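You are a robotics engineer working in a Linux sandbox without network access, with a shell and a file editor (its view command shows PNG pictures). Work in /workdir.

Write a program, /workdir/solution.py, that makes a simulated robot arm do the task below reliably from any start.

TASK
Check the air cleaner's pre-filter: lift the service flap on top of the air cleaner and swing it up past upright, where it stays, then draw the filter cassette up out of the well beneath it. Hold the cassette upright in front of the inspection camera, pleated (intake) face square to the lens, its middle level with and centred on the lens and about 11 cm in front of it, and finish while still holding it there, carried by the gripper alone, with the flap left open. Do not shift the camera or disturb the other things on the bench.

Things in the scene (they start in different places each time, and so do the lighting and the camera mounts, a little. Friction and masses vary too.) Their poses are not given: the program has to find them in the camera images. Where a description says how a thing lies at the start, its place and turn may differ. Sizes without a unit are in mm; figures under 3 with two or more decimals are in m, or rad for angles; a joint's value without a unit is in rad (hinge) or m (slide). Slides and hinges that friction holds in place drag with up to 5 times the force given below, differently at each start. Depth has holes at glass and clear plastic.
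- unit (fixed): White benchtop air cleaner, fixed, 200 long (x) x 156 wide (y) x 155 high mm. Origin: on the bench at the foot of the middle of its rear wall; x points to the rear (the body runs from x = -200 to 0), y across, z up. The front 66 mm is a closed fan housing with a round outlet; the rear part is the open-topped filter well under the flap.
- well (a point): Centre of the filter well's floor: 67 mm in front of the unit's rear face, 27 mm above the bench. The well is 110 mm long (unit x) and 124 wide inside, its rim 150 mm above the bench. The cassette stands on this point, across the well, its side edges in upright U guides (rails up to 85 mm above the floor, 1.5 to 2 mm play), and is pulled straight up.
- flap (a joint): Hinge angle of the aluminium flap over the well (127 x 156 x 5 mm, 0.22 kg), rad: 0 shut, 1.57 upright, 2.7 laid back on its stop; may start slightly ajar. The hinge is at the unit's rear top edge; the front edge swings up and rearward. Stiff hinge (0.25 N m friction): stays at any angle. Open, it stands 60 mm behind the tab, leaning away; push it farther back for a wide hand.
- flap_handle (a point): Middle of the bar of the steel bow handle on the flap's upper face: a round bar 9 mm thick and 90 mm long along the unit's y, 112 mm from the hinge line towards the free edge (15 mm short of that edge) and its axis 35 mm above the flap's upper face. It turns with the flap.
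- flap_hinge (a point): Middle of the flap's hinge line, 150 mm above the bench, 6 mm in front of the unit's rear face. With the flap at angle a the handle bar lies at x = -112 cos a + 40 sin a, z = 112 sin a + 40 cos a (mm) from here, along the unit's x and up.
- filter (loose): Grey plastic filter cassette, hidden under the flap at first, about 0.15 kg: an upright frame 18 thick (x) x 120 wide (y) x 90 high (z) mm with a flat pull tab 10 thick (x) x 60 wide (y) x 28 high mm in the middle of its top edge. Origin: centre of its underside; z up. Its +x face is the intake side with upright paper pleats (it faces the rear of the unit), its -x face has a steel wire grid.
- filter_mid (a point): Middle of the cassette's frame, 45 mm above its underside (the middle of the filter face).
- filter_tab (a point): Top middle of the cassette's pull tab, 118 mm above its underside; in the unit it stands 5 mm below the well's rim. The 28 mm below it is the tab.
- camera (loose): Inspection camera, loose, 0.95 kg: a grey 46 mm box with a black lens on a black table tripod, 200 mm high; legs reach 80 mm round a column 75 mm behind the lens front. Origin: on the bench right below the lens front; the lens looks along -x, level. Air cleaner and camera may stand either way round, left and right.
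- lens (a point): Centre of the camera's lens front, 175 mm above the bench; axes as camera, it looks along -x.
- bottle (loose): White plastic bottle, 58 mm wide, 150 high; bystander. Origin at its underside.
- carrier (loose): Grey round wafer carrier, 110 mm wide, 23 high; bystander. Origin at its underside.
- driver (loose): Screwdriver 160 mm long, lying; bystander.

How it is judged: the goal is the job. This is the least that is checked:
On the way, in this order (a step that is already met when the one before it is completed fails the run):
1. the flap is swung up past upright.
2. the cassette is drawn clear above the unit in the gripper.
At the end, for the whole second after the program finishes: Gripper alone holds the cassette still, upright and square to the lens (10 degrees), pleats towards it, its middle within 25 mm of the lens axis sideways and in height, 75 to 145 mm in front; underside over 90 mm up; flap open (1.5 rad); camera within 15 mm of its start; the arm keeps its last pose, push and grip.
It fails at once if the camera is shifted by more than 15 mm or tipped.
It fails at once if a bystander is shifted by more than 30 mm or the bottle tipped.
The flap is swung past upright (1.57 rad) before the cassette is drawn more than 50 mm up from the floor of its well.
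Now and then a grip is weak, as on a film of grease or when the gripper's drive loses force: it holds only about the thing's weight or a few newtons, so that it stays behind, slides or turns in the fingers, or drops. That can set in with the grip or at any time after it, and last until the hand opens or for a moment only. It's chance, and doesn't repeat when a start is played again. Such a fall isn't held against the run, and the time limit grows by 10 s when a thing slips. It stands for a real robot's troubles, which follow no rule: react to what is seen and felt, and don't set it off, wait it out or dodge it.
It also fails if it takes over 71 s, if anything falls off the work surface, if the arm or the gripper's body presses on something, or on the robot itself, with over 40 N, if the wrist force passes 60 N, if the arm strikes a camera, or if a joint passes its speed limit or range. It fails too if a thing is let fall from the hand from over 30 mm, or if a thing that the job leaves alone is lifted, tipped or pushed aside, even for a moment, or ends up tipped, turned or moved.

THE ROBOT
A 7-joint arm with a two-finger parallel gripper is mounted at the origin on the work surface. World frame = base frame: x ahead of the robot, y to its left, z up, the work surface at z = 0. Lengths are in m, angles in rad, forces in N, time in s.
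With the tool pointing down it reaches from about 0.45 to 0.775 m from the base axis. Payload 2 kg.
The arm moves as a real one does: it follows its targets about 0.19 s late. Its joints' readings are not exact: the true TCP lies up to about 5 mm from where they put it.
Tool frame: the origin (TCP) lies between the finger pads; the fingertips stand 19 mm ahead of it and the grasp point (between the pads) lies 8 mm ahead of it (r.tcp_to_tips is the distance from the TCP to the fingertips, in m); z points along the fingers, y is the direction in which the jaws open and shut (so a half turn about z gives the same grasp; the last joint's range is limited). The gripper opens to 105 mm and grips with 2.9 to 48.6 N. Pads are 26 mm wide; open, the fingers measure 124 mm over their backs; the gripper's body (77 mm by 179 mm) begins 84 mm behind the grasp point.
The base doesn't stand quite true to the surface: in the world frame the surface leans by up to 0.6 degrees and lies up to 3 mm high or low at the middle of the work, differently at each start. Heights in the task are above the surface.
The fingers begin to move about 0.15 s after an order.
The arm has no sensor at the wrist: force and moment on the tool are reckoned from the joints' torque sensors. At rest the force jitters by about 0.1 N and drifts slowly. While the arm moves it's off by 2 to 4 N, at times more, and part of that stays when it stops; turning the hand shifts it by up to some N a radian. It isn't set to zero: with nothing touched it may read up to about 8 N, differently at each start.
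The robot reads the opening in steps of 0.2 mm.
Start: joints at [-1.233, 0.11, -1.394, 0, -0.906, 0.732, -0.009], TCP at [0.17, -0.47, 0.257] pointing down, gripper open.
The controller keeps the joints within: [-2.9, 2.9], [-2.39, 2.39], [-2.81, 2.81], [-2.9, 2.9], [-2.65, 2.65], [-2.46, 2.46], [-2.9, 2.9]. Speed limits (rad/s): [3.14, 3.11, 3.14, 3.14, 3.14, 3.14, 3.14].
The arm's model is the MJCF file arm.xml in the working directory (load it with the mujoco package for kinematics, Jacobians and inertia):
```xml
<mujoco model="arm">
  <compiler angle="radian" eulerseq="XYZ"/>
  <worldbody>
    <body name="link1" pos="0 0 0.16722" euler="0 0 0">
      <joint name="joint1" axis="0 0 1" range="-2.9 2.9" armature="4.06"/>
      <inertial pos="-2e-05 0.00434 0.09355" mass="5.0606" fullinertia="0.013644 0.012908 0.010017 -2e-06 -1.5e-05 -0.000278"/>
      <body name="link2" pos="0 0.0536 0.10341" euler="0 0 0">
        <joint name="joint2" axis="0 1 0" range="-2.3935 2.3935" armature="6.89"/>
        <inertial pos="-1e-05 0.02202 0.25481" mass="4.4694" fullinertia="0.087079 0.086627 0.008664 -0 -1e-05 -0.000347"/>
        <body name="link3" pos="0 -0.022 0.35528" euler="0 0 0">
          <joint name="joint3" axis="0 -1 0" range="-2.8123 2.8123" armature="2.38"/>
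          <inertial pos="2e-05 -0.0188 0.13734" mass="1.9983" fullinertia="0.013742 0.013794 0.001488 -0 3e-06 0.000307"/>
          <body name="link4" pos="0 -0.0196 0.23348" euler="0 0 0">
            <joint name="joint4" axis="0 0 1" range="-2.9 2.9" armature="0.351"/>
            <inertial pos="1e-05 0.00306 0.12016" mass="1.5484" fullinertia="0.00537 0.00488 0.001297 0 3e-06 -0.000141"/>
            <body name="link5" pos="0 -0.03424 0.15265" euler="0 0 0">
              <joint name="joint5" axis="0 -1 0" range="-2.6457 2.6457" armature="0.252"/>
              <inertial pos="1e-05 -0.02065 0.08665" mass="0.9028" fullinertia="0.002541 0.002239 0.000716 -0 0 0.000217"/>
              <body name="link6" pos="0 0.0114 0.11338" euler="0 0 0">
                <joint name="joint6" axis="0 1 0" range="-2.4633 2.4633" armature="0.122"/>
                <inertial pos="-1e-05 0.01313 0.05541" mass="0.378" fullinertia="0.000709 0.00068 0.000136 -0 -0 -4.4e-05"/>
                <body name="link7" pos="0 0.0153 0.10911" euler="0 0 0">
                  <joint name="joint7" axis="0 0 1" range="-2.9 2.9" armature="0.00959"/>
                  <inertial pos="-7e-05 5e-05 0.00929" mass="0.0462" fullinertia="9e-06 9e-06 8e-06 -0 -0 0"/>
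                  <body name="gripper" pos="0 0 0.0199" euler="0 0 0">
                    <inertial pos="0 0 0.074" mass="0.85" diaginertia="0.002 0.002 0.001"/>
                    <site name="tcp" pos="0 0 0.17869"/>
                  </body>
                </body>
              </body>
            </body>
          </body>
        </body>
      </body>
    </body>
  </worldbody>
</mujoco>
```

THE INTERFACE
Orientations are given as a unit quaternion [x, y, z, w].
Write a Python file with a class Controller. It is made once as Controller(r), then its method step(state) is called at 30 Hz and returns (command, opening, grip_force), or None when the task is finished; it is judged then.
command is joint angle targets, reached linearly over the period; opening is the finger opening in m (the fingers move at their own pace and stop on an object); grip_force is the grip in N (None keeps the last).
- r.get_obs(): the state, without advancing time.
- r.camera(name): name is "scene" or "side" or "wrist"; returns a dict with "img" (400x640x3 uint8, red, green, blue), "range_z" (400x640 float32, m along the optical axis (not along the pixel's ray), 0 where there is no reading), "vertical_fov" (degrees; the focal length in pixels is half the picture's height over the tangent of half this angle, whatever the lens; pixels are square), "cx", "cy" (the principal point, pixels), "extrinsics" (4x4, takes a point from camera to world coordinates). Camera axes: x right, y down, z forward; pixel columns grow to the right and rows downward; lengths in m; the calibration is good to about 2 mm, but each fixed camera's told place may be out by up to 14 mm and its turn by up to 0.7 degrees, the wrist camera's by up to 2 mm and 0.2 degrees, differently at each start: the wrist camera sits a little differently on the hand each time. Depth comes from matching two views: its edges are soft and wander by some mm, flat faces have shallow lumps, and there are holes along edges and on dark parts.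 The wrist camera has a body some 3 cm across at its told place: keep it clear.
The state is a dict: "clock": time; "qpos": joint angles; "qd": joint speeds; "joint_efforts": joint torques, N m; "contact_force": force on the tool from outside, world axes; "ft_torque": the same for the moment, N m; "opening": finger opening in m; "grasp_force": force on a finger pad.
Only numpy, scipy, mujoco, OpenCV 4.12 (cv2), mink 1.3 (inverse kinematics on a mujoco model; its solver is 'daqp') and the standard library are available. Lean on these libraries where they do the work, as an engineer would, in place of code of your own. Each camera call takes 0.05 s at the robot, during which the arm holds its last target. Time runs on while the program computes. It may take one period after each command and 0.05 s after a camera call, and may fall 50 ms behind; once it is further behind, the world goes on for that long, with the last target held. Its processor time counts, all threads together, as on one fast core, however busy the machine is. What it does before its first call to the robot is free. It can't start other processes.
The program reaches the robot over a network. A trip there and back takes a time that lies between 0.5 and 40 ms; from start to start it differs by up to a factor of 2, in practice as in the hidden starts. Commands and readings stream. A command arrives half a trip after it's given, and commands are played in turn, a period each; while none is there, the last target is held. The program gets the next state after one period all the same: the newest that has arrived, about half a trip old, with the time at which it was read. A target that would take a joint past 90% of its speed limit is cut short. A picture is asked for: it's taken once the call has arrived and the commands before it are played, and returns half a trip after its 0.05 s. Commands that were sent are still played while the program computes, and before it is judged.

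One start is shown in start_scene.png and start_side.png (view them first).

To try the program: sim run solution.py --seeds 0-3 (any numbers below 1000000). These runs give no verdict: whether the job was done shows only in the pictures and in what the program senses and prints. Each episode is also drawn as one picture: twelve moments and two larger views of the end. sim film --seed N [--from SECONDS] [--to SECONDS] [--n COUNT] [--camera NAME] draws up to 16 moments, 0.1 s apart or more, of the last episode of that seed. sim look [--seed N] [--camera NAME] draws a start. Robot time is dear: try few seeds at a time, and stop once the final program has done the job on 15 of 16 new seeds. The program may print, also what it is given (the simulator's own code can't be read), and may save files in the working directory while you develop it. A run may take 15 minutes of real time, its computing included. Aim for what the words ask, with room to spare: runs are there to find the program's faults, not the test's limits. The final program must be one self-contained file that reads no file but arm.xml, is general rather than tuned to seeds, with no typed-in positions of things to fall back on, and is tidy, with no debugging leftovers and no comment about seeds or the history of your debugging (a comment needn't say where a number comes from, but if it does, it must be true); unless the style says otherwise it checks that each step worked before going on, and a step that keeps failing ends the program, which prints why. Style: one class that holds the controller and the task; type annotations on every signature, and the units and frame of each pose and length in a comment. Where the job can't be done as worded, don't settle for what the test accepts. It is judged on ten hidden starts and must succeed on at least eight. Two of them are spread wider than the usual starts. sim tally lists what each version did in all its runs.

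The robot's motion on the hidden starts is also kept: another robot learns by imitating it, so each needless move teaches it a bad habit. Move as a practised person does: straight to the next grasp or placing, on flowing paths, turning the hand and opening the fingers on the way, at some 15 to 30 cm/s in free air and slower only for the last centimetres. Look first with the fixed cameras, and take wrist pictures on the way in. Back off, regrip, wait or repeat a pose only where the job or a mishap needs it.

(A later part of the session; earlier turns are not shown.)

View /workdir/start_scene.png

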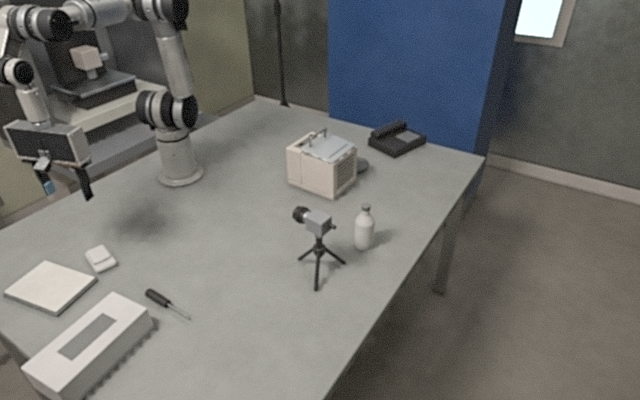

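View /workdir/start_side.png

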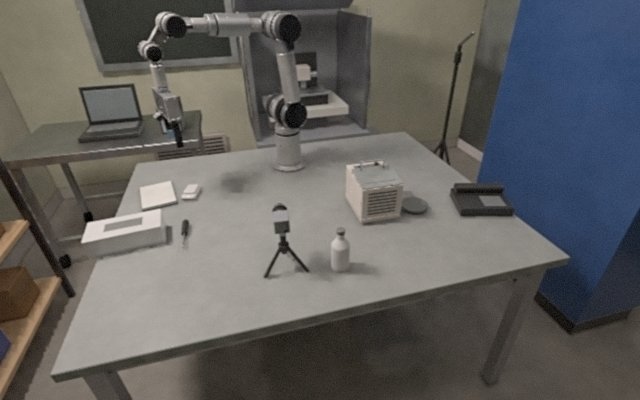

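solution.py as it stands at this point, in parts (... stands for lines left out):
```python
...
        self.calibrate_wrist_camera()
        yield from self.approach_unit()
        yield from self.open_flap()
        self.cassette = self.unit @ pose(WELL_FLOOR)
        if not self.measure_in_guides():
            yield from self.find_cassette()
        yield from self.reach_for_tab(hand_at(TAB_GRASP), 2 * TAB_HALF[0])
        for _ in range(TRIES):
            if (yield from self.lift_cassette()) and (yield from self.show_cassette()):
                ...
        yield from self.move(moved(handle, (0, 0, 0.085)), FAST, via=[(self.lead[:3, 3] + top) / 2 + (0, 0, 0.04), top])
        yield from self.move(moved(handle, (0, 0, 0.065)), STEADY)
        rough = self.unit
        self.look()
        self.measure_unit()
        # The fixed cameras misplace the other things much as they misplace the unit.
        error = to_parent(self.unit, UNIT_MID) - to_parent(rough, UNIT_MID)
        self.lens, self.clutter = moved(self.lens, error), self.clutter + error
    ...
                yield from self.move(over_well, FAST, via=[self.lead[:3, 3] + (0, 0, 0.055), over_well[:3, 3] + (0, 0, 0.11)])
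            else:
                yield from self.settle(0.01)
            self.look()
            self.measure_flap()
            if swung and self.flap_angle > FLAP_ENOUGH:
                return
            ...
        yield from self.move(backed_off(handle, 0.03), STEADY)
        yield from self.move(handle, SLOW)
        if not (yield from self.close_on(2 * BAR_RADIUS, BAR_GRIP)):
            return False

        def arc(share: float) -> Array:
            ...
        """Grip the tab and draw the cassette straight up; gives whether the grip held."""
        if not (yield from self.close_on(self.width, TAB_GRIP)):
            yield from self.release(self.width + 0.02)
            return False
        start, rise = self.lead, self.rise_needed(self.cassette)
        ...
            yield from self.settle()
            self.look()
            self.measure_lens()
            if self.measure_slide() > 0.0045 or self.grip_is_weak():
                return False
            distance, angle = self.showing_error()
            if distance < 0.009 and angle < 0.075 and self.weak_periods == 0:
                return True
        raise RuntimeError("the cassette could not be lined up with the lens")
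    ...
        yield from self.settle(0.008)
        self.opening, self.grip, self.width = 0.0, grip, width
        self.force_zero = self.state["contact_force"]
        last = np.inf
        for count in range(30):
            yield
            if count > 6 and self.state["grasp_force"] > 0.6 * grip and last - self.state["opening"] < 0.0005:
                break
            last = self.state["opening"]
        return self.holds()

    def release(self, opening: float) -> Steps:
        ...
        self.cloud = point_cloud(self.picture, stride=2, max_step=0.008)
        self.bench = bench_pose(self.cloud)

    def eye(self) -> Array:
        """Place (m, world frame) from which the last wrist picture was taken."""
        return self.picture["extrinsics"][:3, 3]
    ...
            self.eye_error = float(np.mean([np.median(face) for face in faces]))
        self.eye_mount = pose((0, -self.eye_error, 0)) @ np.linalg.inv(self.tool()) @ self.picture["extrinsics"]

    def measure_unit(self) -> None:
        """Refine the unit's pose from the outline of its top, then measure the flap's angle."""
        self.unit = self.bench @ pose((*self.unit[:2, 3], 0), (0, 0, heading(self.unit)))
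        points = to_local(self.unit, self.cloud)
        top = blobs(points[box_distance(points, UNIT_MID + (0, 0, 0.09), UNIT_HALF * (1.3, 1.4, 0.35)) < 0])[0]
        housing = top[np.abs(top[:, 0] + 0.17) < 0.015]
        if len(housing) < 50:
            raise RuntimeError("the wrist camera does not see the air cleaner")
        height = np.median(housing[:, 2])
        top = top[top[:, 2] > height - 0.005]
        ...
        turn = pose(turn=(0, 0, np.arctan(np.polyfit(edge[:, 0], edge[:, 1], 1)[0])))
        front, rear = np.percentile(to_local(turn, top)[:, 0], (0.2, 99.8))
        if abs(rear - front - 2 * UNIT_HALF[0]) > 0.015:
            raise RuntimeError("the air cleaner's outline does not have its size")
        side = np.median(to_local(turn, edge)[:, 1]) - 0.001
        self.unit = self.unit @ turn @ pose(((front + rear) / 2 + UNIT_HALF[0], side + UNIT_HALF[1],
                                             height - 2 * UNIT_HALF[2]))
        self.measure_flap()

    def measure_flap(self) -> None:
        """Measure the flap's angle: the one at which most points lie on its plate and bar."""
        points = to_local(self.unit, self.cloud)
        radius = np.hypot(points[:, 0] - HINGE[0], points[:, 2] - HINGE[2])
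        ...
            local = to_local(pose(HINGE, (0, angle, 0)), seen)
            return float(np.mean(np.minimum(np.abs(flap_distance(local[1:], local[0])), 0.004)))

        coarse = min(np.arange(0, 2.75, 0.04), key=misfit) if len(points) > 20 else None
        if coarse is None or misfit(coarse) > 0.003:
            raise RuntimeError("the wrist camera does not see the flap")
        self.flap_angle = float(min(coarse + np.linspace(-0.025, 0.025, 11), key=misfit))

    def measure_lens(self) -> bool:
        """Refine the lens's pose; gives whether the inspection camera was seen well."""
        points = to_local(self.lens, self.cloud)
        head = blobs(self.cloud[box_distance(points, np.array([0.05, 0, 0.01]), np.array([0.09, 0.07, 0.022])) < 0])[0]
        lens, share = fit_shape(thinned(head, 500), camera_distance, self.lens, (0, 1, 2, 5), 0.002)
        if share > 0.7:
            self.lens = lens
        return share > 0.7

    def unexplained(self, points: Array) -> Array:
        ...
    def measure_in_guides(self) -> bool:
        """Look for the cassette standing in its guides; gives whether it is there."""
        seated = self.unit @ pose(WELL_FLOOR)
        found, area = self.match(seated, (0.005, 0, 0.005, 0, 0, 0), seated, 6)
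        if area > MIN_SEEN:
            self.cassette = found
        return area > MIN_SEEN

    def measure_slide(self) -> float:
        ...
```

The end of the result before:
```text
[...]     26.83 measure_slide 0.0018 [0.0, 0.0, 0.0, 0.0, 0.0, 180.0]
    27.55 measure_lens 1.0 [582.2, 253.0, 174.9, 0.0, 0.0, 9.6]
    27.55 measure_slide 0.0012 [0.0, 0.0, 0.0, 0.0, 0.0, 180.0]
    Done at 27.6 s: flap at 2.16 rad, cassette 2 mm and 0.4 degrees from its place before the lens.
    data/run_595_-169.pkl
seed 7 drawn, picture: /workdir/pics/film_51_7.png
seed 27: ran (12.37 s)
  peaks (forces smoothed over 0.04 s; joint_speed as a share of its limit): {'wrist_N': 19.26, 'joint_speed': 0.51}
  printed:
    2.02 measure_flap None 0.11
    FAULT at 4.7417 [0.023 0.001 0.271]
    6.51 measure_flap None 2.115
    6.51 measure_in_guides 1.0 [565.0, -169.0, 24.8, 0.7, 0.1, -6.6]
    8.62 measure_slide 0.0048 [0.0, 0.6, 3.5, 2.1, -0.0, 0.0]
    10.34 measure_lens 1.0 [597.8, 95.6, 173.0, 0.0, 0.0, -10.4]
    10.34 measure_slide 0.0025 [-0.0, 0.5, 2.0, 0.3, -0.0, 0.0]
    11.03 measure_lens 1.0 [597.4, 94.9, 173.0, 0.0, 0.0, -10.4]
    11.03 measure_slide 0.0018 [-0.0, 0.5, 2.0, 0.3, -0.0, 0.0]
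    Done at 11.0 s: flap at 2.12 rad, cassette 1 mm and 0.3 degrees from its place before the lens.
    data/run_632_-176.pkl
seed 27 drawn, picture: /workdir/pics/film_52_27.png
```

View /workdir/pics/film_50_1.png

View /workdir/pics/film_51_7.png

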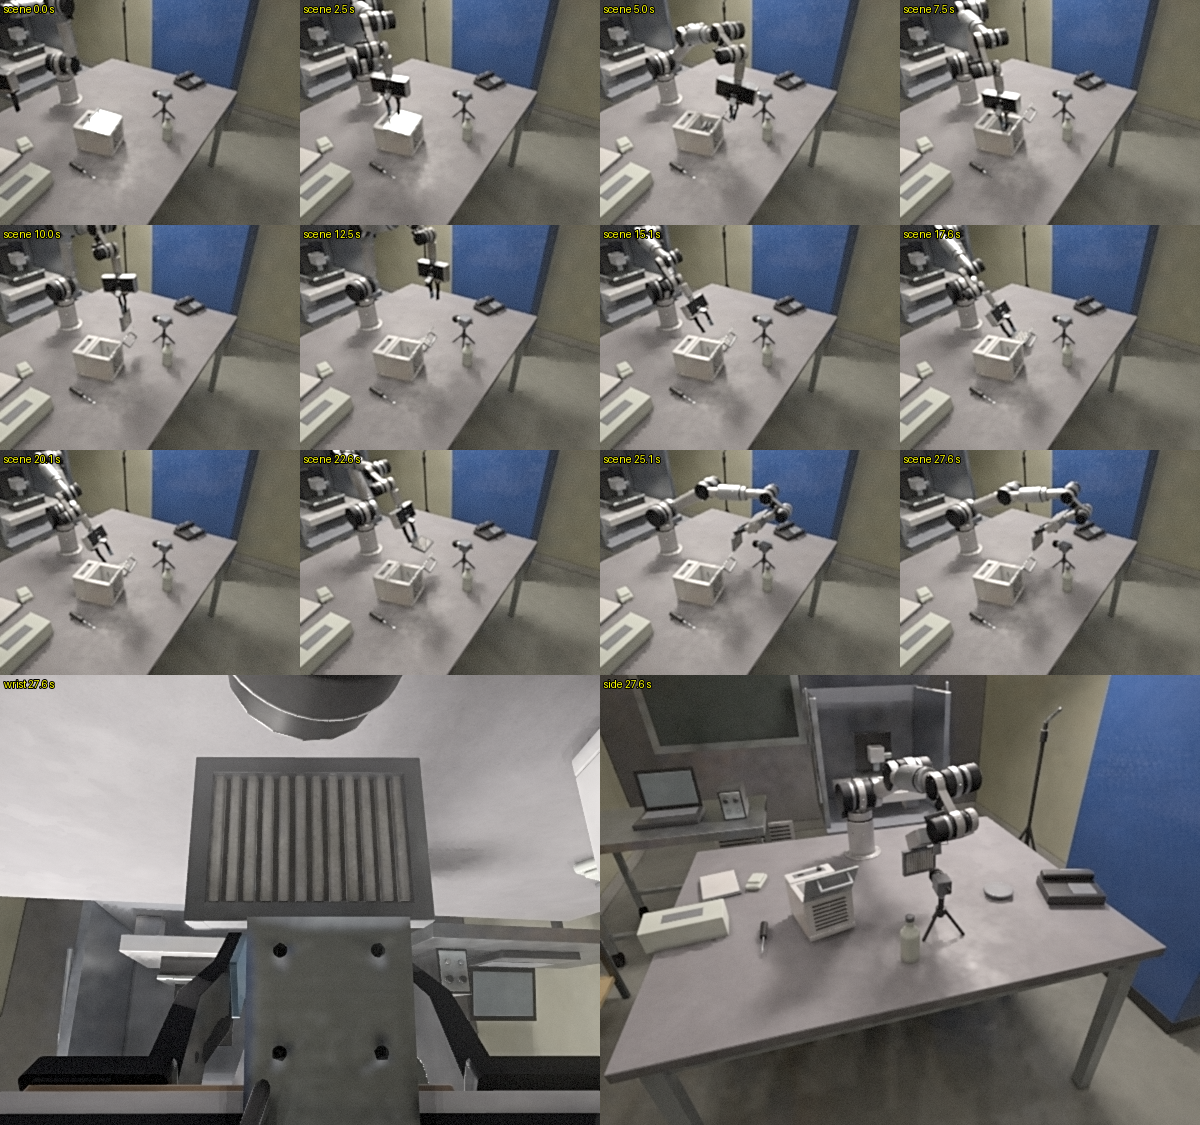

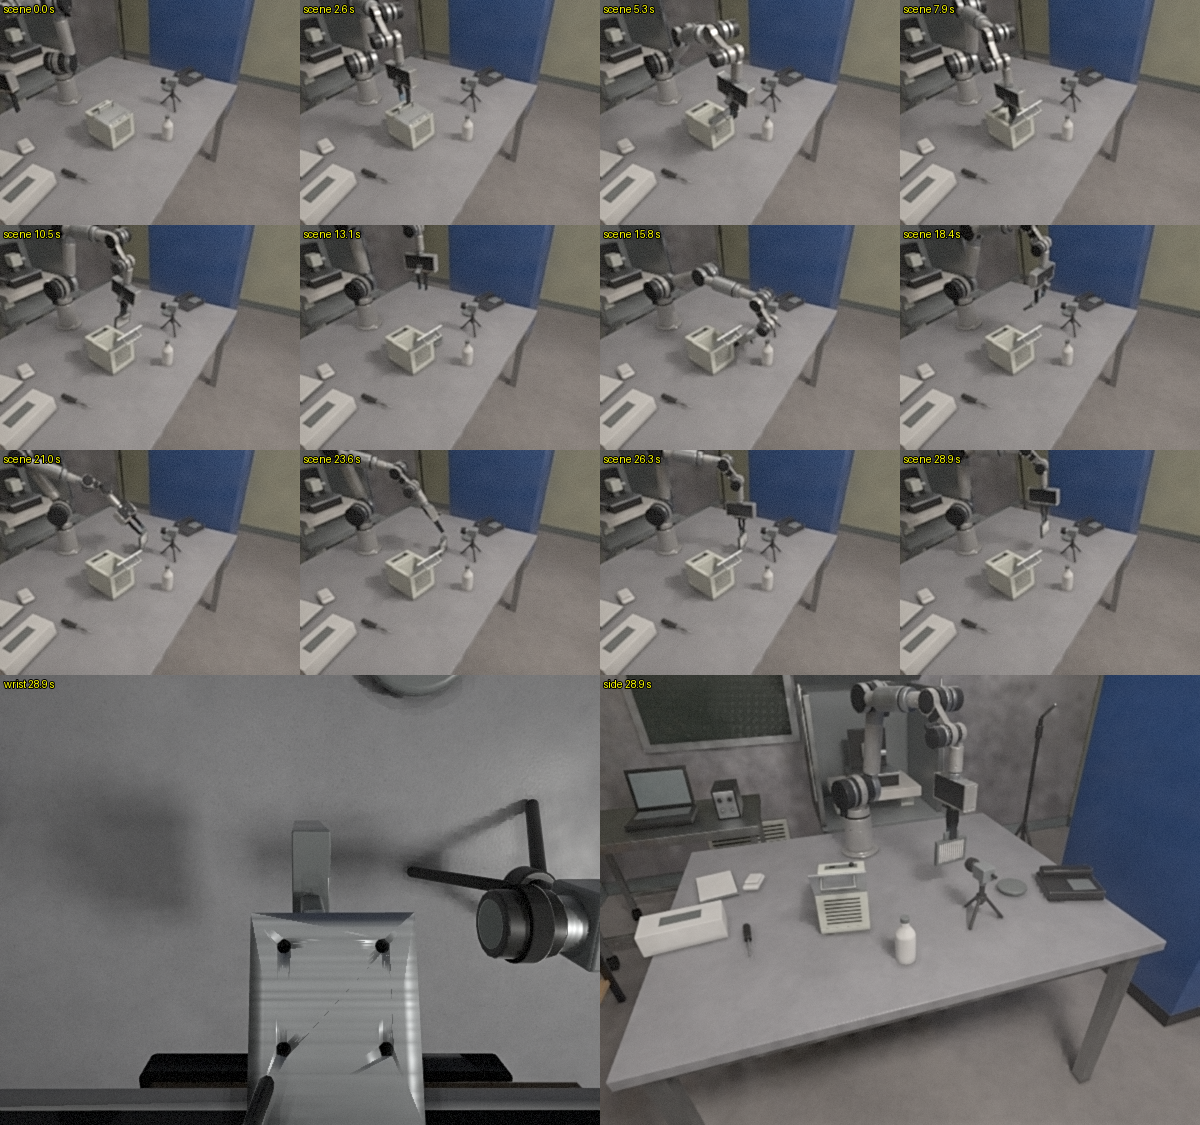

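```bash
cd /workdir; python - <<'E'
s=open('solution.py').read()
def rep(a,b):
    global s
    assert a in s,a
    s=s.replace(a,b)
rep('''        self.cassette = self.unit @ pose(WELL_FLOOR)
        if not self.measure_in_guides():
            yield from self.find_cassette()
''','''        if not self.measure_in_guides():
            yield from self.observe(self.measure_in_guides, "the cassette in the well")
''')
rep('''        self.look()
        self.measure_unit()
''','''        yield from self.observe(self.measure_unit, "the air cleaner")
''')
rep('''            self.look()
            self.measure_flap()
''','''            yield from self.observe(self.measure_flap, "the flap")
''')
rep('''    def eye(self)''','''    def observe(self, measure: Test, thing: str) -> Steps:
        """Look on the way and measure a thing; if that fails, try again at rest."""
        for _ in range(TRIES):
            self.look()
            if measure():
                return
            yield
            yield from self.settle()
        raise RuntimeError(f"the wrist camera does not see {thing}")

    def eye(self)''')
rep('''def measure_unit(self) -> None:
        """Refine the unit's pose from the outline of its top, then measure the flap's angle."""''','''def measure_unit(self) -> bool:
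        """Refine the unit's pose from the outline of its top, then measure the flap; gives whether both were seen."""''')
rep('raise RuntimeError("the wrist camera does not see the air cleaner")','return False')
rep('''raise RuntimeError("the air cleaner's outline does not have its size")''','return False')
rep('''UNIT_HALF[2]))
        self.measure_flap()''','''UNIT_HALF[2]))
        return self.measure_flap()''')
rep('''def measure_flap(self) -> None:
        """Measure the flap's angle: the one at which most points lie on its plate and bar."""''','''def measure_flap(self) -> bool:
        """Measure the flap's angle, at which the points lie on its plate and bar; gives whether it was seen."""''')
rep('''        coarse = min(np.arange(0, 2.75, 0.04), key=misfit) if len(points) > 20 else None
        if coarse is None or misfit(coarse) > 0.003:
            raise RuntimeError("the wrist camera does not see the flap")
        self.flap_angle = float(min(coarse + np.linspace(-0.025, 0.025, 11), key=misfit))
''','''        if len(points) < 20:
            return False
        coarse = min(np.arange(0, 2.75, 0.04), key=misfit)
        if misfit(coarse) > 0.003:
            return False
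        self.flap_angle = float(min(coarse + np.linspace(-0.025, 0.025, 11), key=misfit))
        return True
''')
rep('''        if share > 0.7:
            self.lens = lens
        return share > 0.7''','''        # The heading can be trusted only if both barrel and box are in the picture.
        seen = bool(share > 0.7 and np.ptp(np.percentile(to_local(lens, head)[:, 0], (2, 98))) > 0.07)
        if seen:
            self.lens = lens
        return seen''')
rep('''        found, area = self.match(seated, (0.005, 0, 0.005, 0, 0, 0), seated, 6)
        if area > MIN_SEEN:
            self.cassette = found
        return area > MIN_SEEN''','''        seen = self.match(seated, (0.005, 0, 0.005, 0, 0, 0), seated, 6)[1] > MIN_SEEN
        if seen:
            self.cassette = seated
        return seen''')
rep('''> 0.0045 or self.grip_is_weak():''','''> 0.0045 or not self.holds() or self.weak_periods > 0:''')
rep(" and self.weak_periods == 0:",":")
rep('''        last = np.inf
        for count in range(30):
            yield
            if count > 6 and self.state["grasp_force"] > 0.6 * grip and last - self.state["opening"] < 0.0005:
                break
            last = self.state["opening"]
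''','''        for _ in range(30):
            last = self.state["opening"]
            yield
            if self.state["opening"] < width + 0.003 and last - self.state["opening"] < 0.0003:
                break
''')
open('solution.py','w').write(s)
E
cat solution.py; awk 'length>120{print FILENAME":"FNR": "length}' solution.py
```

```text
"""Open the air cleaner's flap, draw the filter cassette and hold it before the lens.

Units are m, rad, N and s. A pose is a 4x4 matrix that takes points from the thing's
own frame to the world (robot base) frame, unless its comment names another frame.
"""
from collections import deque
from collections.abc import Callable, Generator, Sequence
from itertools import pairwise, permutations, product
from typing import Any

import cv2
import mink
import mujoco
import numpy as np
from scipy.interpolate import BPoly
from scipy.optimize import differential_evolution, least_squares
from scipy.spatial import KDTree
from scipy.spatial.transform import Rotation, Slerp

Array = np.ndarray
Steps = Generator[None, None, Any]  # part of the task; yields once per control period
Test = Callable[[], bool]

PERIOD = 1 / 30  # s
SMOOTHING = np.hanning(15)[1:-1] / np.hanning(15).sum()  # weights of the last lead poses
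FAST, STEADY, SLOW = 0.28, 0.17, 0.09  # m/s: in free air, near things, for the last centimetres
TURN_RATE = 1.2  # rad/s of the hand
MAX_PUSH = 42.0  # N on the tool, at which the task is given up
BAR_GRIP, TAB_GRIP = 20.0, 40.0  # N
TRIES = 4

# Hand; m in the tool frame.
GRASP_AHEAD = 0.008  # grasp point along z
HAND_BOXES = (  # middle and half size of the body, the wrist camera and the last links
    ((0, 0, -0.128), (0.039, 0.090, 0.052)),
    ((-0.060, 0, -0.132), (0.032, 0.022, 0.047)),
    ((0, 0, -0.265), (0.045, 0.045, 0.090)))
FINGER_HALF = np.array([0.013, 0.007, 0.047])
HAND_DOWN = np.array([[0.0, 1, 0], [1, 0, 0], [0, 0, -1]])  # tool axes with jaws along x, fingers down
PIXEL_ANGLE = 0.0056  # rad between neighbouring points of a wrist cloud
REACH = 0.775  # m from the base axis, fingers down

# Air cleaner; m in the unit's frame.
UNIT_MID, UNIT_HALF = np.array([-0.1, 0, 0.0775]), np.array([0.1, 0.078, 0.0775])
WELL_FLOOR = np.array([-0.067, 0, 0.027])
WELL_HALF = np.array([0.055, 0.062, 0.130])  # z is the whole way up from the floor
RAIL_HEIGHT = 0.085  # above the well's floor
HINGE = np.array([-0.006, 0, 0.150])
CLEAR_HEIGHT = 0.190  # of the cassette's lowest point as it leaves the unit

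# Flap; m in its own frame, which lies on the hinge and is turned with it about y.
PLATE_MID, PLATE_HALF = np.array([-0.0635, 0, 0.0025]), np.array([0.0635, 0.078, 0.0025])
FLAP_MID, FLAP_HALF = np.array([-0.0635, 0, 0.022]), np.array([0.0635, 0.078, 0.022])  # plate and handle
BAR, BAR_RADIUS = np.array([-0.112, 0, 0.040]), 0.0045
FLAP_GOAL, FLAP_ENOUGH = 2.2, 2.06  # rad; at the second the gripper's body just fits over the tab

# Cassette; m in its own frame.
FRAME_MID, FRAME_HALF = np.array([0, 0, 0.045]), np.array([0.009, 0.060, 0.045])
TAB_MID, TAB_HALF = np.array([0, 0, 0.104]), np.array([0.005, 0.030, 0.014])
OUTLINE_MID, OUTLINE_HALF = np.array([0, 0, 0.059]), np.array([0.009, 0.060, 0.059])  # frame and tab
TAB_GRASP = np.array([0, 0, 0.1055])
STAND_OFF = 0.06  # from a grasp, for a last look at a fallen cassette
MIN_SEEN = 3.5e-4  # m^2 of a resting cassette that must be seen to trust its pose

# Inspection camera; m in the lens's frame.
LENS_HEIGHT = 0.175  # above the bench
BOX_MID, BOX_HALF = np.array([0.075, 0, 0]), np.array([0.027, 0.023, 0.023])
BARREL_RADIUS = 0.021
VIEW_DISTANCE = 0.11  # from the lens to the cassette's middle


def pose(position: Sequence[float] = (0, 0, 0), turn: Sequence[float] = (0, 0, 0)) -> Array:
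    """Pose from a position (m) and a rotation vector (rad), both in the parent frame."""
    result = np.eye(4)
    result[:3, :3] = Rotation.from_rotvec(turn).as_matrix()
    result[:3, 3] = position
    return result


def to_parent(frame: Array, points: Sequence[float] | Array) -> Array:
    """Points (m) given in a frame, expressed in the frame's parent."""
    return np.asarray(points) @ frame[:3, :3].T + frame[:3, 3]


def to_local(frame: Array, points: Array) -> Array:
    """Points (m) given in a frame's parent, expressed in the frame."""
    return (points - frame[:3, 3]) @ frame[:3, :3]


def moved(frame: Array, shift: Sequence[float] | Array) -> Array:
    """The pose shifted by a vector (m, world frame)."""
    return pose(shift) @ frame


def backed_off(tool: Array, distance: float) -> Array:
    """The tool pose drawn back along the fingers by a distance (m)."""
    return tool @ pose((0, 0, -distance))


def angle_between(first: Array, second: Array) -> float:
    """Turn (rad) from one pose to another."""
    return float(Rotation.from_matrix(first[:3, :3].T @ second[:3, :3]).magnitude())


def heading(frame: Array) -> float:
    """Direction (rad, about world z) of a pose's x axis."""
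    return float(np.arctan2(frame[1, 0], frame[0, 0]))


def hand_at(point: Sequence[float] | Array, turn: Sequence[float] = (0, 0, 0)) -> Array:
    """Tool pose, in a thing's frame, with the grasp point at a point (m) of the thing.

    Without a turn (rotation vector, rad) the fingers point along the thing's -z and shut along its x.
    """
    down = np.eye(4)
    down[:3, :3] = HAND_DOWN
    return pose(point, turn) @ down @ pose((0, 0, -GRASP_AHEAD))


def thinned(points: Array, count: int) -> Array:
    """At most about count of the points, evenly picked."""
    return points[::len(points) // count + 1]


def box_distance(points: Array, middle: Array, half: Array) -> Array:
    """Signed distance (m) of points from an axis-parallel box, all in one frame."""
    excess = np.abs(points - middle) - half
    return np.linalg.norm(np.maximum(excess, 0), axis=-1) + np.minimum(excess.max(axis=-1), 0)


def box_points(middle: Array, half: Array, spacing: float = 0.012) -> Array:
    """Points (m) that fill an axis-parallel box, in the box's parent frame."""
    axes = [np.linspace(-size, size, int(2 * size / spacing) + 2) for size in half]
    return middle + np.stack(np.meshgrid(*axes), axis=-1).reshape(-1, 3)


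def unit_distance(points: Array) -> Array:
    """Signed distance (m) of points in the unit's frame from its outer box."""
    return box_distance(points, UNIT_MID, UNIT_HALF)


def well_distance(points: Array) -> Array:
    """Signed distance (m) of points in the unit's frame from the hollow of the well."""
    return box_distance(points, WELL_FLOOR + (0, 0, WELL_HALF[2]), WELL_HALF)


def hand_distance(points: Array, opening: float) -> Array:
    """Signed distance (m) of points in the tool frame from the hand, opened to a width (m)."""
    fingers = [((0, side * (opening / 2 + FINGER_HALF[1]), -0.028), FINGER_HALF) for side in (-1, 1)]
    return np.min([box_distance(points, middle, half) for middle, half in (*HAND_BOXES, *fingers)], axis=0)


def flap_distance(points: Array, eye: Array) -> Array:
    """Distance (m) of points from the flap's bar and the face it turns to an eye, all in the flap's frame."""
    face = PLATE_MID + (0, 0, np.copysign(PLATE_HALF[2], eye[2]))
    bar = box_distance(points, BAR, np.array([0, 0.045, 0])) - BAR_RADIUS
    return np.minimum(box_distance(points, face, PLATE_HALF * (1, 1, 0)), bar)


def cassette_distance(points: Array) -> Array:
    """Signed distance (m) of points in the cassette's frame from its frame and tab."""
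    return np.minimum(box_distance(points, FRAME_MID, FRAME_HALF), box_distance(points, TAB_MID, TAB_HALF))


def camera_distance(points: Array) -> Array:
    """Signed distance (m) of points in the lens's frame from the camera's barrel and box."""
    axial = np.column_stack([points[:, 0], np.hypot(points[:, 1], points[:, 2])])
    barrel = box_distance(axial, np.array([0.03, 0]), np.array([0.03, BARREL_RADIUS]))
    return np.minimum(barrel, box_distance(points, BOX_MID, BOX_HALF))


def fit_shape(points: Array, distance: Callable[[Array], Array], guess: Array,
              free: Sequence[int], noise: float) -> tuple[Array, float]:
    """Pose of a shape fitted to points (m, in the guess's parent frame), and the share that fits.

    free picks from the guess's own shifts (0 to 2) and turns (3 to 5); noise is in m.
    """
    def placed(values: Array) -> Array:
        change = np.zeros(6)
        change[list(free)] = values
        return guess @ pose(change[:3] * 0.01, change[3:] * 0.1)

    if len(points) < 30:
        return guess, 0.0
    fit = least_squares(lambda values: distance(to_local(placed(values), points)) / noise,
                        np.zeros(len(free)), loss="cauchy", ftol=1e-3, max_nfev=15)
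    return placed(fit.x), float(np.mean(np.abs(fit.fun) < 2))


def box_hits(origins: Array, rays: Array, middle: Array, half: Array) -> Array:
    """How far (m) rays run until they enter a box; inf if they miss. x, y, z of the box's frame come first."""
    inverse = 1 / (rays + 1e-9)
    centre, span = (middle - origins.T).T * inverse, (half * np.abs(inverse).T).T
    entry, leave = (centre - span).max(axis=0), (centre + span).min(axis=0)
    return np.where(entry < leave, entry, np.inf)


def match_cassette(points: Array, is_own: Callable[[Array], Array], eye: Array, guess: Array,
                   ranges: Sequence[float], pivot: Array, rounds: int) -> tuple[Array, float]:
    """The cassette's pose near a guess that best explains a depth picture, and the area (m^2) it explains.

    The points and the eye (m) are in the world frame; is_own tells which points may be the cassette's.
    ranges bound the shifts (m) along and the turns (rad) about the axes of the pivot pose.
    A ray counts for a pose if it ends on the cassette there, and against it if it passes through.
    """
    near = box_hits(to_local(guess, eye)[:, None], ((points - eye) @ guess[:3, :3]).T,
                    OUTLINE_MID, OUTLINE_HALF + max(ranges[:3]) + 0.004) < 1.03
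    sample = thinned(points[near], 2500)
    own = is_own(sample)
    if own.sum() < 10:
        return guess, 0.0
    groups = [thinned(sample[own], 150), thinned(sample[~own], 200)]
    shares = np.repeat([own.mean() / len(groups[0]), (1 - own.mean()) / max(len(groups[1]), 1)], list(map(len, groups)))
    lengths = np.linalg.norm(np.vstack(groups) - eye, axis=1)
    rays = (np.vstack(groups) - eye).T / lengths
    areas = (lengths * PIXEL_ANGLE) ** 2 * near.sum() * shares
    own = np.arange(len(lengths)) < len(groups[0])
    free = np.flatnonzero(ranges)

    def placed(values: Array) -> Array:
        changes = np.zeros((values.shape[1], 6))
        changes[:, free] = values.T
        moves = np.tile(np.eye(4), (len(changes), 1, 1))
        moves[:, :3, :3], moves[:, :3, 3] = Rotation.from_rotvec(changes[:, 3:]).as_matrix(), changes[:, :3]
        return pivot @ moves @ np.linalg.inv(pivot) @ guess

    def cost(values: Array) -> Array:
        poses = placed(values)
        origins = np.einsum("ni,nij->jn", eye - poses[:, :3, 3], poses[:, :3, :3])[:, :, None]
        local = poses[:, :3, :3].transpose(2, 0, 1) @ rays
        hits = np.minimum(box_hits(origins, local, FRAME_MID, FRAME_HALF), box_hits(origins, local, TAB_MID, TAB_HALF))
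        beyond = (lengths - hits) / 0.010
        return -np.where(beyond > 1, -0.5, np.maximum(1 - beyond ** 2, 0) * own) @ areas

    bounds = np.outer(np.array(ranges)[free], (-1, 1))
    starts = np.random.default_rng(0).uniform(-1, 1, (8 * len(free), len(free))) * bounds[:, 1]
    starts *= np.linspace(0, 1, len(starts))[:, None]
    best = differential_evolution(cost, bounds, init=starts, maxiter=rounds, mutation=(0.4, 0.9), recombination=0.9,
                                  tol=0, polish=False, vectorized=True, updating="deferred", rng=0)
    return placed(best.x[:, None])[0], -float(best.fun)


def cassette_guesses(points: Array, eye: Array) -> list[Array]:
    """Poses that lay the cassette along a group of points seen from an eye (m, world frame), every way round."""
    guesses = []
    # It rests either square to the bench or leaning, along the points' own plane.
    for axes in (np.eye(3)[:, [2, 0, 1]], np.linalg.eigh(np.cov(points.T))[1]):
        angle = np.radians(cv2.minAreaRect((points @ axes[:, 1:]).astype(np.float32))[2])
        axes = axes @ Rotation.from_rotvec((angle, 0, 0)).as_matrix()
        for (normal, upward), sign in product(permutations(axes.T, 2), (1, -1)):
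            turn = np.column_stack([normal, sign * np.cross(upward, normal), sign * upward])
            low, high = np.percentile(points @ turn, (0.5, 99.5), axis=0)
            centre = np.select([eye @ turn > high, eye @ turn < low],
                               [high - OUTLINE_HALF, low + OUTLINE_HALF], (low + high) / 2)
            if np.all(high - low < 2 * OUTLINE_HALF + 0.025):
                guesses.append(pose(turn @ (centre - OUTLINE_MID), Rotation.from_matrix(turn).as_rotvec()))
    return guesses


def shows_pleats(picture: dict[str, Any], cassette: Array) -> bool:
    """Whether the face that a cassette at this pose turns to the camera is striped one way only."""
    face = np.stack(np.meshgrid(0, np.linspace(-0.04, 0.04, 80), np.linspace(0.022, 0.068, 46)), axis=-1)[:, 0]
    face[..., 0] = np.copysign(FRAME_HALF[0], to_local(cassette, picture["extrinsics"][:3, 3])[0])
    seen = to_local(picture["extrinsics"], to_parent(cassette, face))
    pixels = seen[..., :2] / seen[..., 2:] * focal_length(picture) + (picture["cx"], picture["cy"])
    grey = cv2.remap(picture["img"].mean(axis=2), pixels.astype(np.float32), None, cv2.INTER_LINEAR)
    across, along = np.diff(grey.mean(axis=1)), np.diff(grey.mean(axis=0))
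    return bool(across.std() > 4 * along.std())


def focal_length(picture: dict[str, Any]) -> float:
    """Focal length (pixels) of a picture."""
    return len(picture["range_z"]) / 2 / np.tan(np.radians(picture["vertical_fov"]) / 2)


def point_cloud(picture: dict[str, Any], stride: int, max_step: float) -> Array:
    """Points (m, world frame) of a depth picture, less those where depth jumps by over max_step (m)."""
    depth = picture["range_z"]
    jump = cv2.morphologyEx(depth, cv2.MORPH_GRADIENT, np.ones((3, 3), np.uint8))
    rows, columns = np.multiply(np.nonzero(((depth > 0) & (jump < max_step))[::stride, ::stride]), stride)
    focal = focal_length(picture)
    rays = np.column_stack([(columns - picture["cx"]) / focal, (rows - picture["cy"]) / focal, np.ones(len(rows))])
    return to_parent(picture["extrinsics"], rays * depth[rows, columns, None])


def bench_pose(points: Array) -> Array:
    """The world frame raised and leant onto the bench, as the points (m, world frame) show it."""
    sample = thinned(points[np.abs(points[:, 2]) < 0.05], 2000)
    basis = np.column_stack([sample[:, :2], np.ones(len(sample))])
    plane = np.array([0, 0, np.median(sample[:, 2])])
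    for band in (0.025, 0.012, 0.006, 0.004):
        near = np.abs(sample[:, 2] - basis @ plane) < band
        plane = np.linalg.lstsq(basis[near], sample[near, 2], rcond=None)[0]
    return pose((0, 0, plane[2]), (plane[1], -plane[0], 0))


def blobs(points: Array) -> list[Array]:
    """The groups of points (m) that hang together seen from above, largest first; an empty one comes last."""
    if len(points) == 0:
        return [points]
    cells = tuple(((points[:, :2] - points[:, :2].min(axis=0)) / 0.01).astype(int).T)
< truncated lines 302-666 >
...height = max(here[2], there[2])
        leave = (min(here[0], (2 * here[0] + there[0]) / 3), (2 * here[1] + there[1]) / 3, height + 0.012)
        return curve(start, to_parent(self.unit, np.array([leave, (*there[:2], height)])), goal)

    # ---- Motion ----

    def reach_for(self, arm: mink.Configuration, tool: Array, time: float) -> None:
        """Move an arm's joints towards a tool pose, as far as they may in a time (s)."""
        self.tool_task.set_target(mink.SE3.from_matrix(tool))
        for _ in range(2):
            speeds = mink.solve_ik(arm, [self.tool_task, self.posture_task], time / 2, "daqp",
                                   damping=1e-3, limits=self.limits)
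            arm.integrate_inplace(speeds, time / 2)

    def follow(self, path: Callable[[float], Array], speed: float, stop: Test | None = None) -> Steps:
        """Lead the tool along a path of poses at a speed (m/s); gives False if stop halted it early."""
        shares = np.linspace(0, 1, 21)
        times = np.cumsum([0.0] + [
            max(np.linalg.norm(b[:3, 3] - a[:3, 3]) / speed, angle_between(a, b) / TURN_RATE, 1e-6)
            for a, b in pairwise(map(path, shares))])
        for time in np.linspace(0, times[-1], max(round(times[-1] / PERIOD), 1) + 1)[1:]:
            if stop is not None and stop():
                self.halt(self.smoothed())
                return False
            self.lead = path(np.interp(time, times, shares))
            yield
        return True

    def move(self, goal: Array, speed: float, via: Sequence[Array] = (), stop: Test | None = None) -> Steps:
        """Lead the tool to a pose at a speed (m/s), curving towards the via points (m, world frame)."""
        return (yield from self.follow(curve(self.lead, via, goal), speed, stop))

    def halt(self, tool: Array) -> None:
        """Drop what is left of the move and stop at a tool pose."""
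        self.lead = tool
        self.trail.extend([self.lead] * len(SMOOTHING))

    def settle(self, within: float = 0.002) -> Steps:
        """Let the arm come to within a distance (m) of the lead, or as near as it gets."""
        for _ in range(len(SMOOTHING) + 8):
            tool = self.tool()
            if np.linalg.norm(tool[:3, 3] - self.lead[:3, 3]) + 0.1 * angle_between(tool, self.lead) < within:
                return
            yield

    def close_on(self, width: float, grip: float) -> Steps:
        """Shut the fingers with a force (N) as the hand arrives; gives whether they hold a thing of a width (m)."""
        yield from self.settle(0.008)
        self.opening, self.grip, self.width = 0.0, grip, width
        self.force_zero = self.state["contact_force"]
        for _ in range(30):
            last = self.state["opening"]
            yield
            if self.state["opening"] < width + 0.003 and last - self.state["opening"] < 0.0003:
                break
        return self.holds()

    def release(self, opening: float) -> Steps:
        """Open the fingers to a width (m) as the hand comes to rest."""
        yield from self.settle(0.012)
        self.opening = opening
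        for _ in range(3):
            yield

    # ---- Touch ----

    def push(self) -> float:
        """Force (N) on the tool from outside."""
        return float(np.linalg.norm(self.state["contact_force"] - self.force_zero))

    def holds(self) -> bool:
        """Whether the fingers still stand at the width of what they were shut on."""
        return abs(self.state["opening"] - self.width) < 0.003

    def is_empty(self) -> bool:
        """Whether there is nothing between the fingers."""
        return self.state["opening"] < 0.003 or (not self.holds() and self.state["grasp_force"] < 0.5)

    def grip_is_weak(self) -> bool:
        """Whether the fingers have lost what they held, or their force for more than a moment."""
        return not self.holds() or self.weak_periods > 10

    # ---- Sight ----

    def survey(self) -> None:
        """Find the unit, the inspection camera and the other things roughly with the fixed cameras."""
        points = self.fixed_cloud()
        points = points[(points[:, 2] > 0.015) & (points[:, 2] < 0.21)]
        top = blobs(points[points[:, 2] > 0.135])[0]
        if len(top) < 500:
            raise RuntimeError("the air cleaner is not in view")
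        middle = top.mean(axis=0) * (1, 1, 0)
        body = points[(np.linalg.norm(points[:, :2] - middle[:2], axis=1) < 0.15) & (np.abs(points[:, 2] - 0.1) < 0.06)]
        guesses = [pose(middle, (0, 0, yaw)) @ pose((0.09, 0, 0)) for yaw in (-0.3, 0.3)]
        self.unit = max((fit_shape(thinned(body, 800), unit_distance, guess, (0, 1, 5), 0.005)
                         for guess in guesses), key=lambda fit: fit[1])[0]

        points = points[box_distance(to_local(self.unit, points)[:, :2], UNIT_MID[:2], UNIT_HALF[:2]) > 0.04]
        head = blobs(points[points[:, 2] > 0.168])[0]
        if len(head) < 50:
            raise RuntimeError("the inspection camera is not in view")
        guess = pose((*head[:, :2].mean(axis=0), LENS_HEIGHT)) @ pose((-0.068, 0, 0))
        self.lens = fit_shape(head, camera_distance, guess, (0, 1, 5), 0.005)[0]

        points = points[np.linalg.norm(to_local(self.lens, points)[:, :2] - BOX_MID[:2], axis=1) > 0.095]
        cells, counts = np.unique(np.round(points / 0.012), axis=0, return_counts=True)
        self.clutter = cells[counts >= 5] * 0.012

    def fixed_cloud(self) -> Array:
        """Points (m, world frame levelled on the bench) that the fixed cameras see within the arm's range."""
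        clouds = []
        for name in ("scene", "side"):
            points = point_cloud(self.robot.camera(name), stride=1, max_step=np.inf)
            radius = np.hypot(points[:, 0], points[:, 1])
            points = points[(points[:, 0] > 0.2) & (radius < 1.0)]
            clouds.append(to_local(bench_pose(points), points))
        return np.vstack(clouds)

    def look(self) -> None:
        """Take a wrist picture, which the measurements below then work on."""
        self.picture = self.robot.camera("wrist")
        self.picture["extrinsics"] = moved(self.picture["extrinsics"], -self.eye_error * self.tool()[:3, 1])
        self.cloud = point_cloud(self.picture, stride=2, max_step=0.008)
        self.bench = bench_pose(self.cloud)

    def observe(self, measure: Test, thing: str) -> Steps:
        """Look on the way and measure a thing; if that fails, try again at rest."""
        for _ in range(TRIES):
            self.look()
            if measure():
                return
            yield
            yield from self.settle()
        raise RuntimeError(f"the wrist camera does not see {thing}")

    def eye(self) -> Array:
        """Place (m, world frame) from which the last wrist picture was taken."""
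        return self.picture["extrinsics"][:3, 3]

    def seen_tool(self) -> Array:
        """Tool pose at the last wrist picture."""
        return self.picture["extrinsics"] @ np.linalg.inv(self.eye_mount)

    def calibrate_wrist_camera(self) -> None:
        """Measure the wrist camera's offset along the jaws from where it sees the two open pads."""
        self.look()
        points = to_local(self.tool(), self.cloud)
        pads = points[(np.abs(points[:, 0]) < 0.009) & (np.abs(points[:, 2]) < 0.012), 1]
        faces = [pads[np.abs(pads - side * self.state["opening"] / 2) < 0.005] for side in (-1, 1)]
        if min(map(len, faces)) > 10:
            self.eye_error = float(np.mean([np.median(face) for face in faces]))
        self.eye_mount = pose((0, -self.eye_error, 0)) @ np.linalg.inv(self.tool()) @ self.picture["extrinsics"]

    def measure_unit(self) -> bool:
        """Refine the unit's pose from the outline of its top, then measure the flap; gives whether both were seen."""
        self.unit = self.bench @ pose((*self.unit[:2, 3], 0), (0, 0, heading(self.unit)))
        points = to_local(self.unit, self.cloud)
        top = blobs(points[box_distance(points, UNIT_MID + (0, 0, 0.09), UNIT_HALF * (1.3, 1.4, 0.35)) < 0])[0]
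        housing = top[np.abs(top[:, 0] + 0.17) < 0.015]
        if len(housing) < 50:
            return False
        height = np.median(housing[:, 2])
        top = top[top[:, 2] > height - 0.005]
        # The side edge on the wrist camera's side is in full view; it gives the turn.
        strips = [top[np.abs(top[:, 0] - x) < 0.004] for x in np.linspace(-0.175, -0.025, 20)]
        edge = np.array([strip[strip[:, 1].argmin()] for strip in strips if len(strip)])
        turn = pose(turn=(0, 0, np.arctan(np.polyfit(edge[:, 0], edge[:, 1], 1)[0])))
        front, rear = np.percentile(to_local(turn, top)[:, 0], (0.2, 99.8))
        if abs(rear - front - 2 * UNIT_HALF[0]) > 0.015:
            return False
        side = np.median(to_local(turn, edge)[:, 1]) - 0.001
        self.unit = self.unit @ turn @ pose(((front + rear) / 2 + UNIT_HALF[0], side + UNIT_HALF[1],
                                             height - 2 * UNIT_HALF[2]))
        return self.measure_flap()

    def measure_flap(self) -> bool:
        """Measure the flap's angle, at which the points lie on its plate and bar; gives whether it was seen."""
        points = to_local(self.unit, self.cloud)
        radius = np.hypot(points[:, 0] - HINGE[0], points[:, 2] - HINGE[2])
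        points = thinned(points[(radius > 0.04) & (radius < 0.128) & (np.abs(points[:, 1]) < 0.06)
                                & (points[:, 2] > 0.152)], 400)
        seen = np.vstack([to_local(self.unit, self.eye()), points])

        def misfit(angle: float) -> float:
            local = to_local(pose(HINGE, (0, angle, 0)), seen)
            return float(np.mean(np.minimum(np.abs(flap_distance(local[1:], local[0])), 0.004)))

        if len(points) < 20:
            return False
        coarse = min(np.arange(0, 2.75, 0.04), key=misfit)
        if misfit(coarse) > 0.003:
            return False
        self.flap_angle = float(min(coarse + np.linspace(-0.025, 0.025, 11), key=misfit))
        return True

    def measure_lens(self) -> bool:
        """Refine the lens's pose; gives whether the inspection camera was seen well."""
        points = to_local(self.lens, self.cloud)
        head = blobs(self.cloud[box_distance(points, np.array([0.05, 0, 0.01]), np.array([0.09, 0.07, 0.022])) < 0])[0]
        lens, share = fit_shape(thinned(head, 500), camera_distance, self.lens, (0, 1, 2, 5), 0.002)
        # The heading can be trusted only if both barrel and box are in the picture.
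        seen = bool(share > 0.7 and np.ptp(np.percentile(to_local(lens, head)[:, 0], (2, 98))) > 0.07)
        if seen:
            self.lens = lens
        return seen

    def unexplained(self, points: Array) -> Array:
        """Which points (m, world frame) of the last wrist picture are not on the bench, unit, flap or hand."""
        local = to_local(self.unit, points)
        return ((to_local(self.bench, points)[:, 2] > 0.007)
                & (np.maximum(unit_distance(local), -well_distance(local)) > 0.005)
                & (box_distance(to_local(self.flap_pose(self.flap_angle), points), FLAP_MID, FLAP_HALF) > 0.008)
                & (hand_distance(to_local(self.seen_tool(), points), self.state["opening"]) > 0.003))

    def match(self, guess: Array, ranges: Sequence[float], pivot: Array, rounds: int) -> tuple[Array, float]:
        """match_cassette on the last wrist picture."""
        return match_cassette(self.cloud, self.unexplained, self.eye(), guess, ranges, pivot, rounds)

    def measure_in_guides(self) -> bool:
        """Look for the cassette standing in its guides; gives whether it is there."""
        seated = self.unit @ pose(WELL_FLOOR)
        seen = self.match(seated, (0.005, 0, 0.005, 0, 0, 0), seated, 6)[1] > MIN_SEEN
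        if seen:
            self.cassette = seated
        return seen

    def measure_slide(self) -> float:
        """Measure the cassette's pose between the pads; gives how far (m) its tab has slid or turned, inf if unseen."""
        tool = self.seen_tool()
        found, area = self.match(tool @ self.held, (0.012, 0, 0.022, 0, 0.45, 0), tool @ pose((0, 0, GRASP_AHEAD)), 12)
        if area < MIN_SEEN / 2:
            return np.inf
        held, corners = np.linalg.inv(tool) @ found, box_points(TAB_MID, TAB_HALF, 1.0)
        slide = float(np.linalg.norm(to_parent(held, corners) - to_parent(self.held, corners), axis=1).max())
        if slide > 0.002:  # less is the measurement's own scatter
            self.held = held
        return slide

    def fit_resting(self, guesses: Sequence[Array], leeway: float) -> tuple[Array, float]:
        """Pose of the resting cassette within a leeway (m) of the best of some poses, and the area seen (m^2)."""
        def fit(guess: Array, size: float, rounds: int) -> tuple[Array, float]:
            return self.match(guess, [size] * 3 + [10 * size] * 3, guess @ pose(FRAME_MID), rounds)

        likely = sorted((fit(guess, leeway, 8) for guess in guesses), key=lambda result: -result[1])[:2]
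        found, area = max((fit(guess, leeway / 2, 25) for guess, _ in likely), key=lambda result: result[1])
        # The faces lie a little within the frame, which makes a lying cassette seem sunk into the bench.
        lowest = to_local(self.bench, to_parent(found, box_points(FRAME_MID, FRAME_HALF, 1.0)))[:, 2].min()
        return moved(found, (0, 0, np.clip(-lowest, 0, 0.004))), area if lowest > -0.012 else 0.0

    def search_cassette(self, lost: Array) -> bool:
        """Look for the cassette, lying any way, near the pose it was lost from; gives whether it was found."""
        points = self.cloud[(np.linalg.norm(self.cloud[:, :2] - lost[:2, 3], axis=1) < 0.28)
                            & (to_local(self.bench, self.cloud)[:, 2] > 0.007)]
        points = points[self.unexplained(points) & (camera_distance(to_local(self.lens, points)) > 0.015)]
        known = KDTree(self.clutter)
        groups = [group for group in blobs(points) if len(group) > 60 and np.median(known.query(group)[0]) > 0.018]
        for group in sorted(groups, key=lambda group: np.linalg.norm(group[:, :2].mean(axis=0) - lost[:2, 3])):
            guesses = cassette_guesses(group, self.eye())
            found, area = self.fit_resting(guesses, 0.012) if guesses else (lost, 0.0)
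            if area > MIN_SEEN and np.mean(np.abs(cassette_distance(to_local(found, group))) < 0.005) > 0.6:
                break
        else:
            return False
        sight = to_local(found, self.eye()) - FRAME_MID
        if abs(sight[0]) > 0.6 * np.linalg.norm(sight):
            wrong_way = shows_pleats(self.picture, found) != (sight[0] > 0)
        else:  # seen edge on, it is taken to face much as it did
            wrong_way = found[:3, 0] @ lost[:3, 0] < 0
        self.cassette = found @ pose(turn=(0, 0, np.pi * wrong_way))
        return True
solution.py:411: 126
solution.py:435: 122
```

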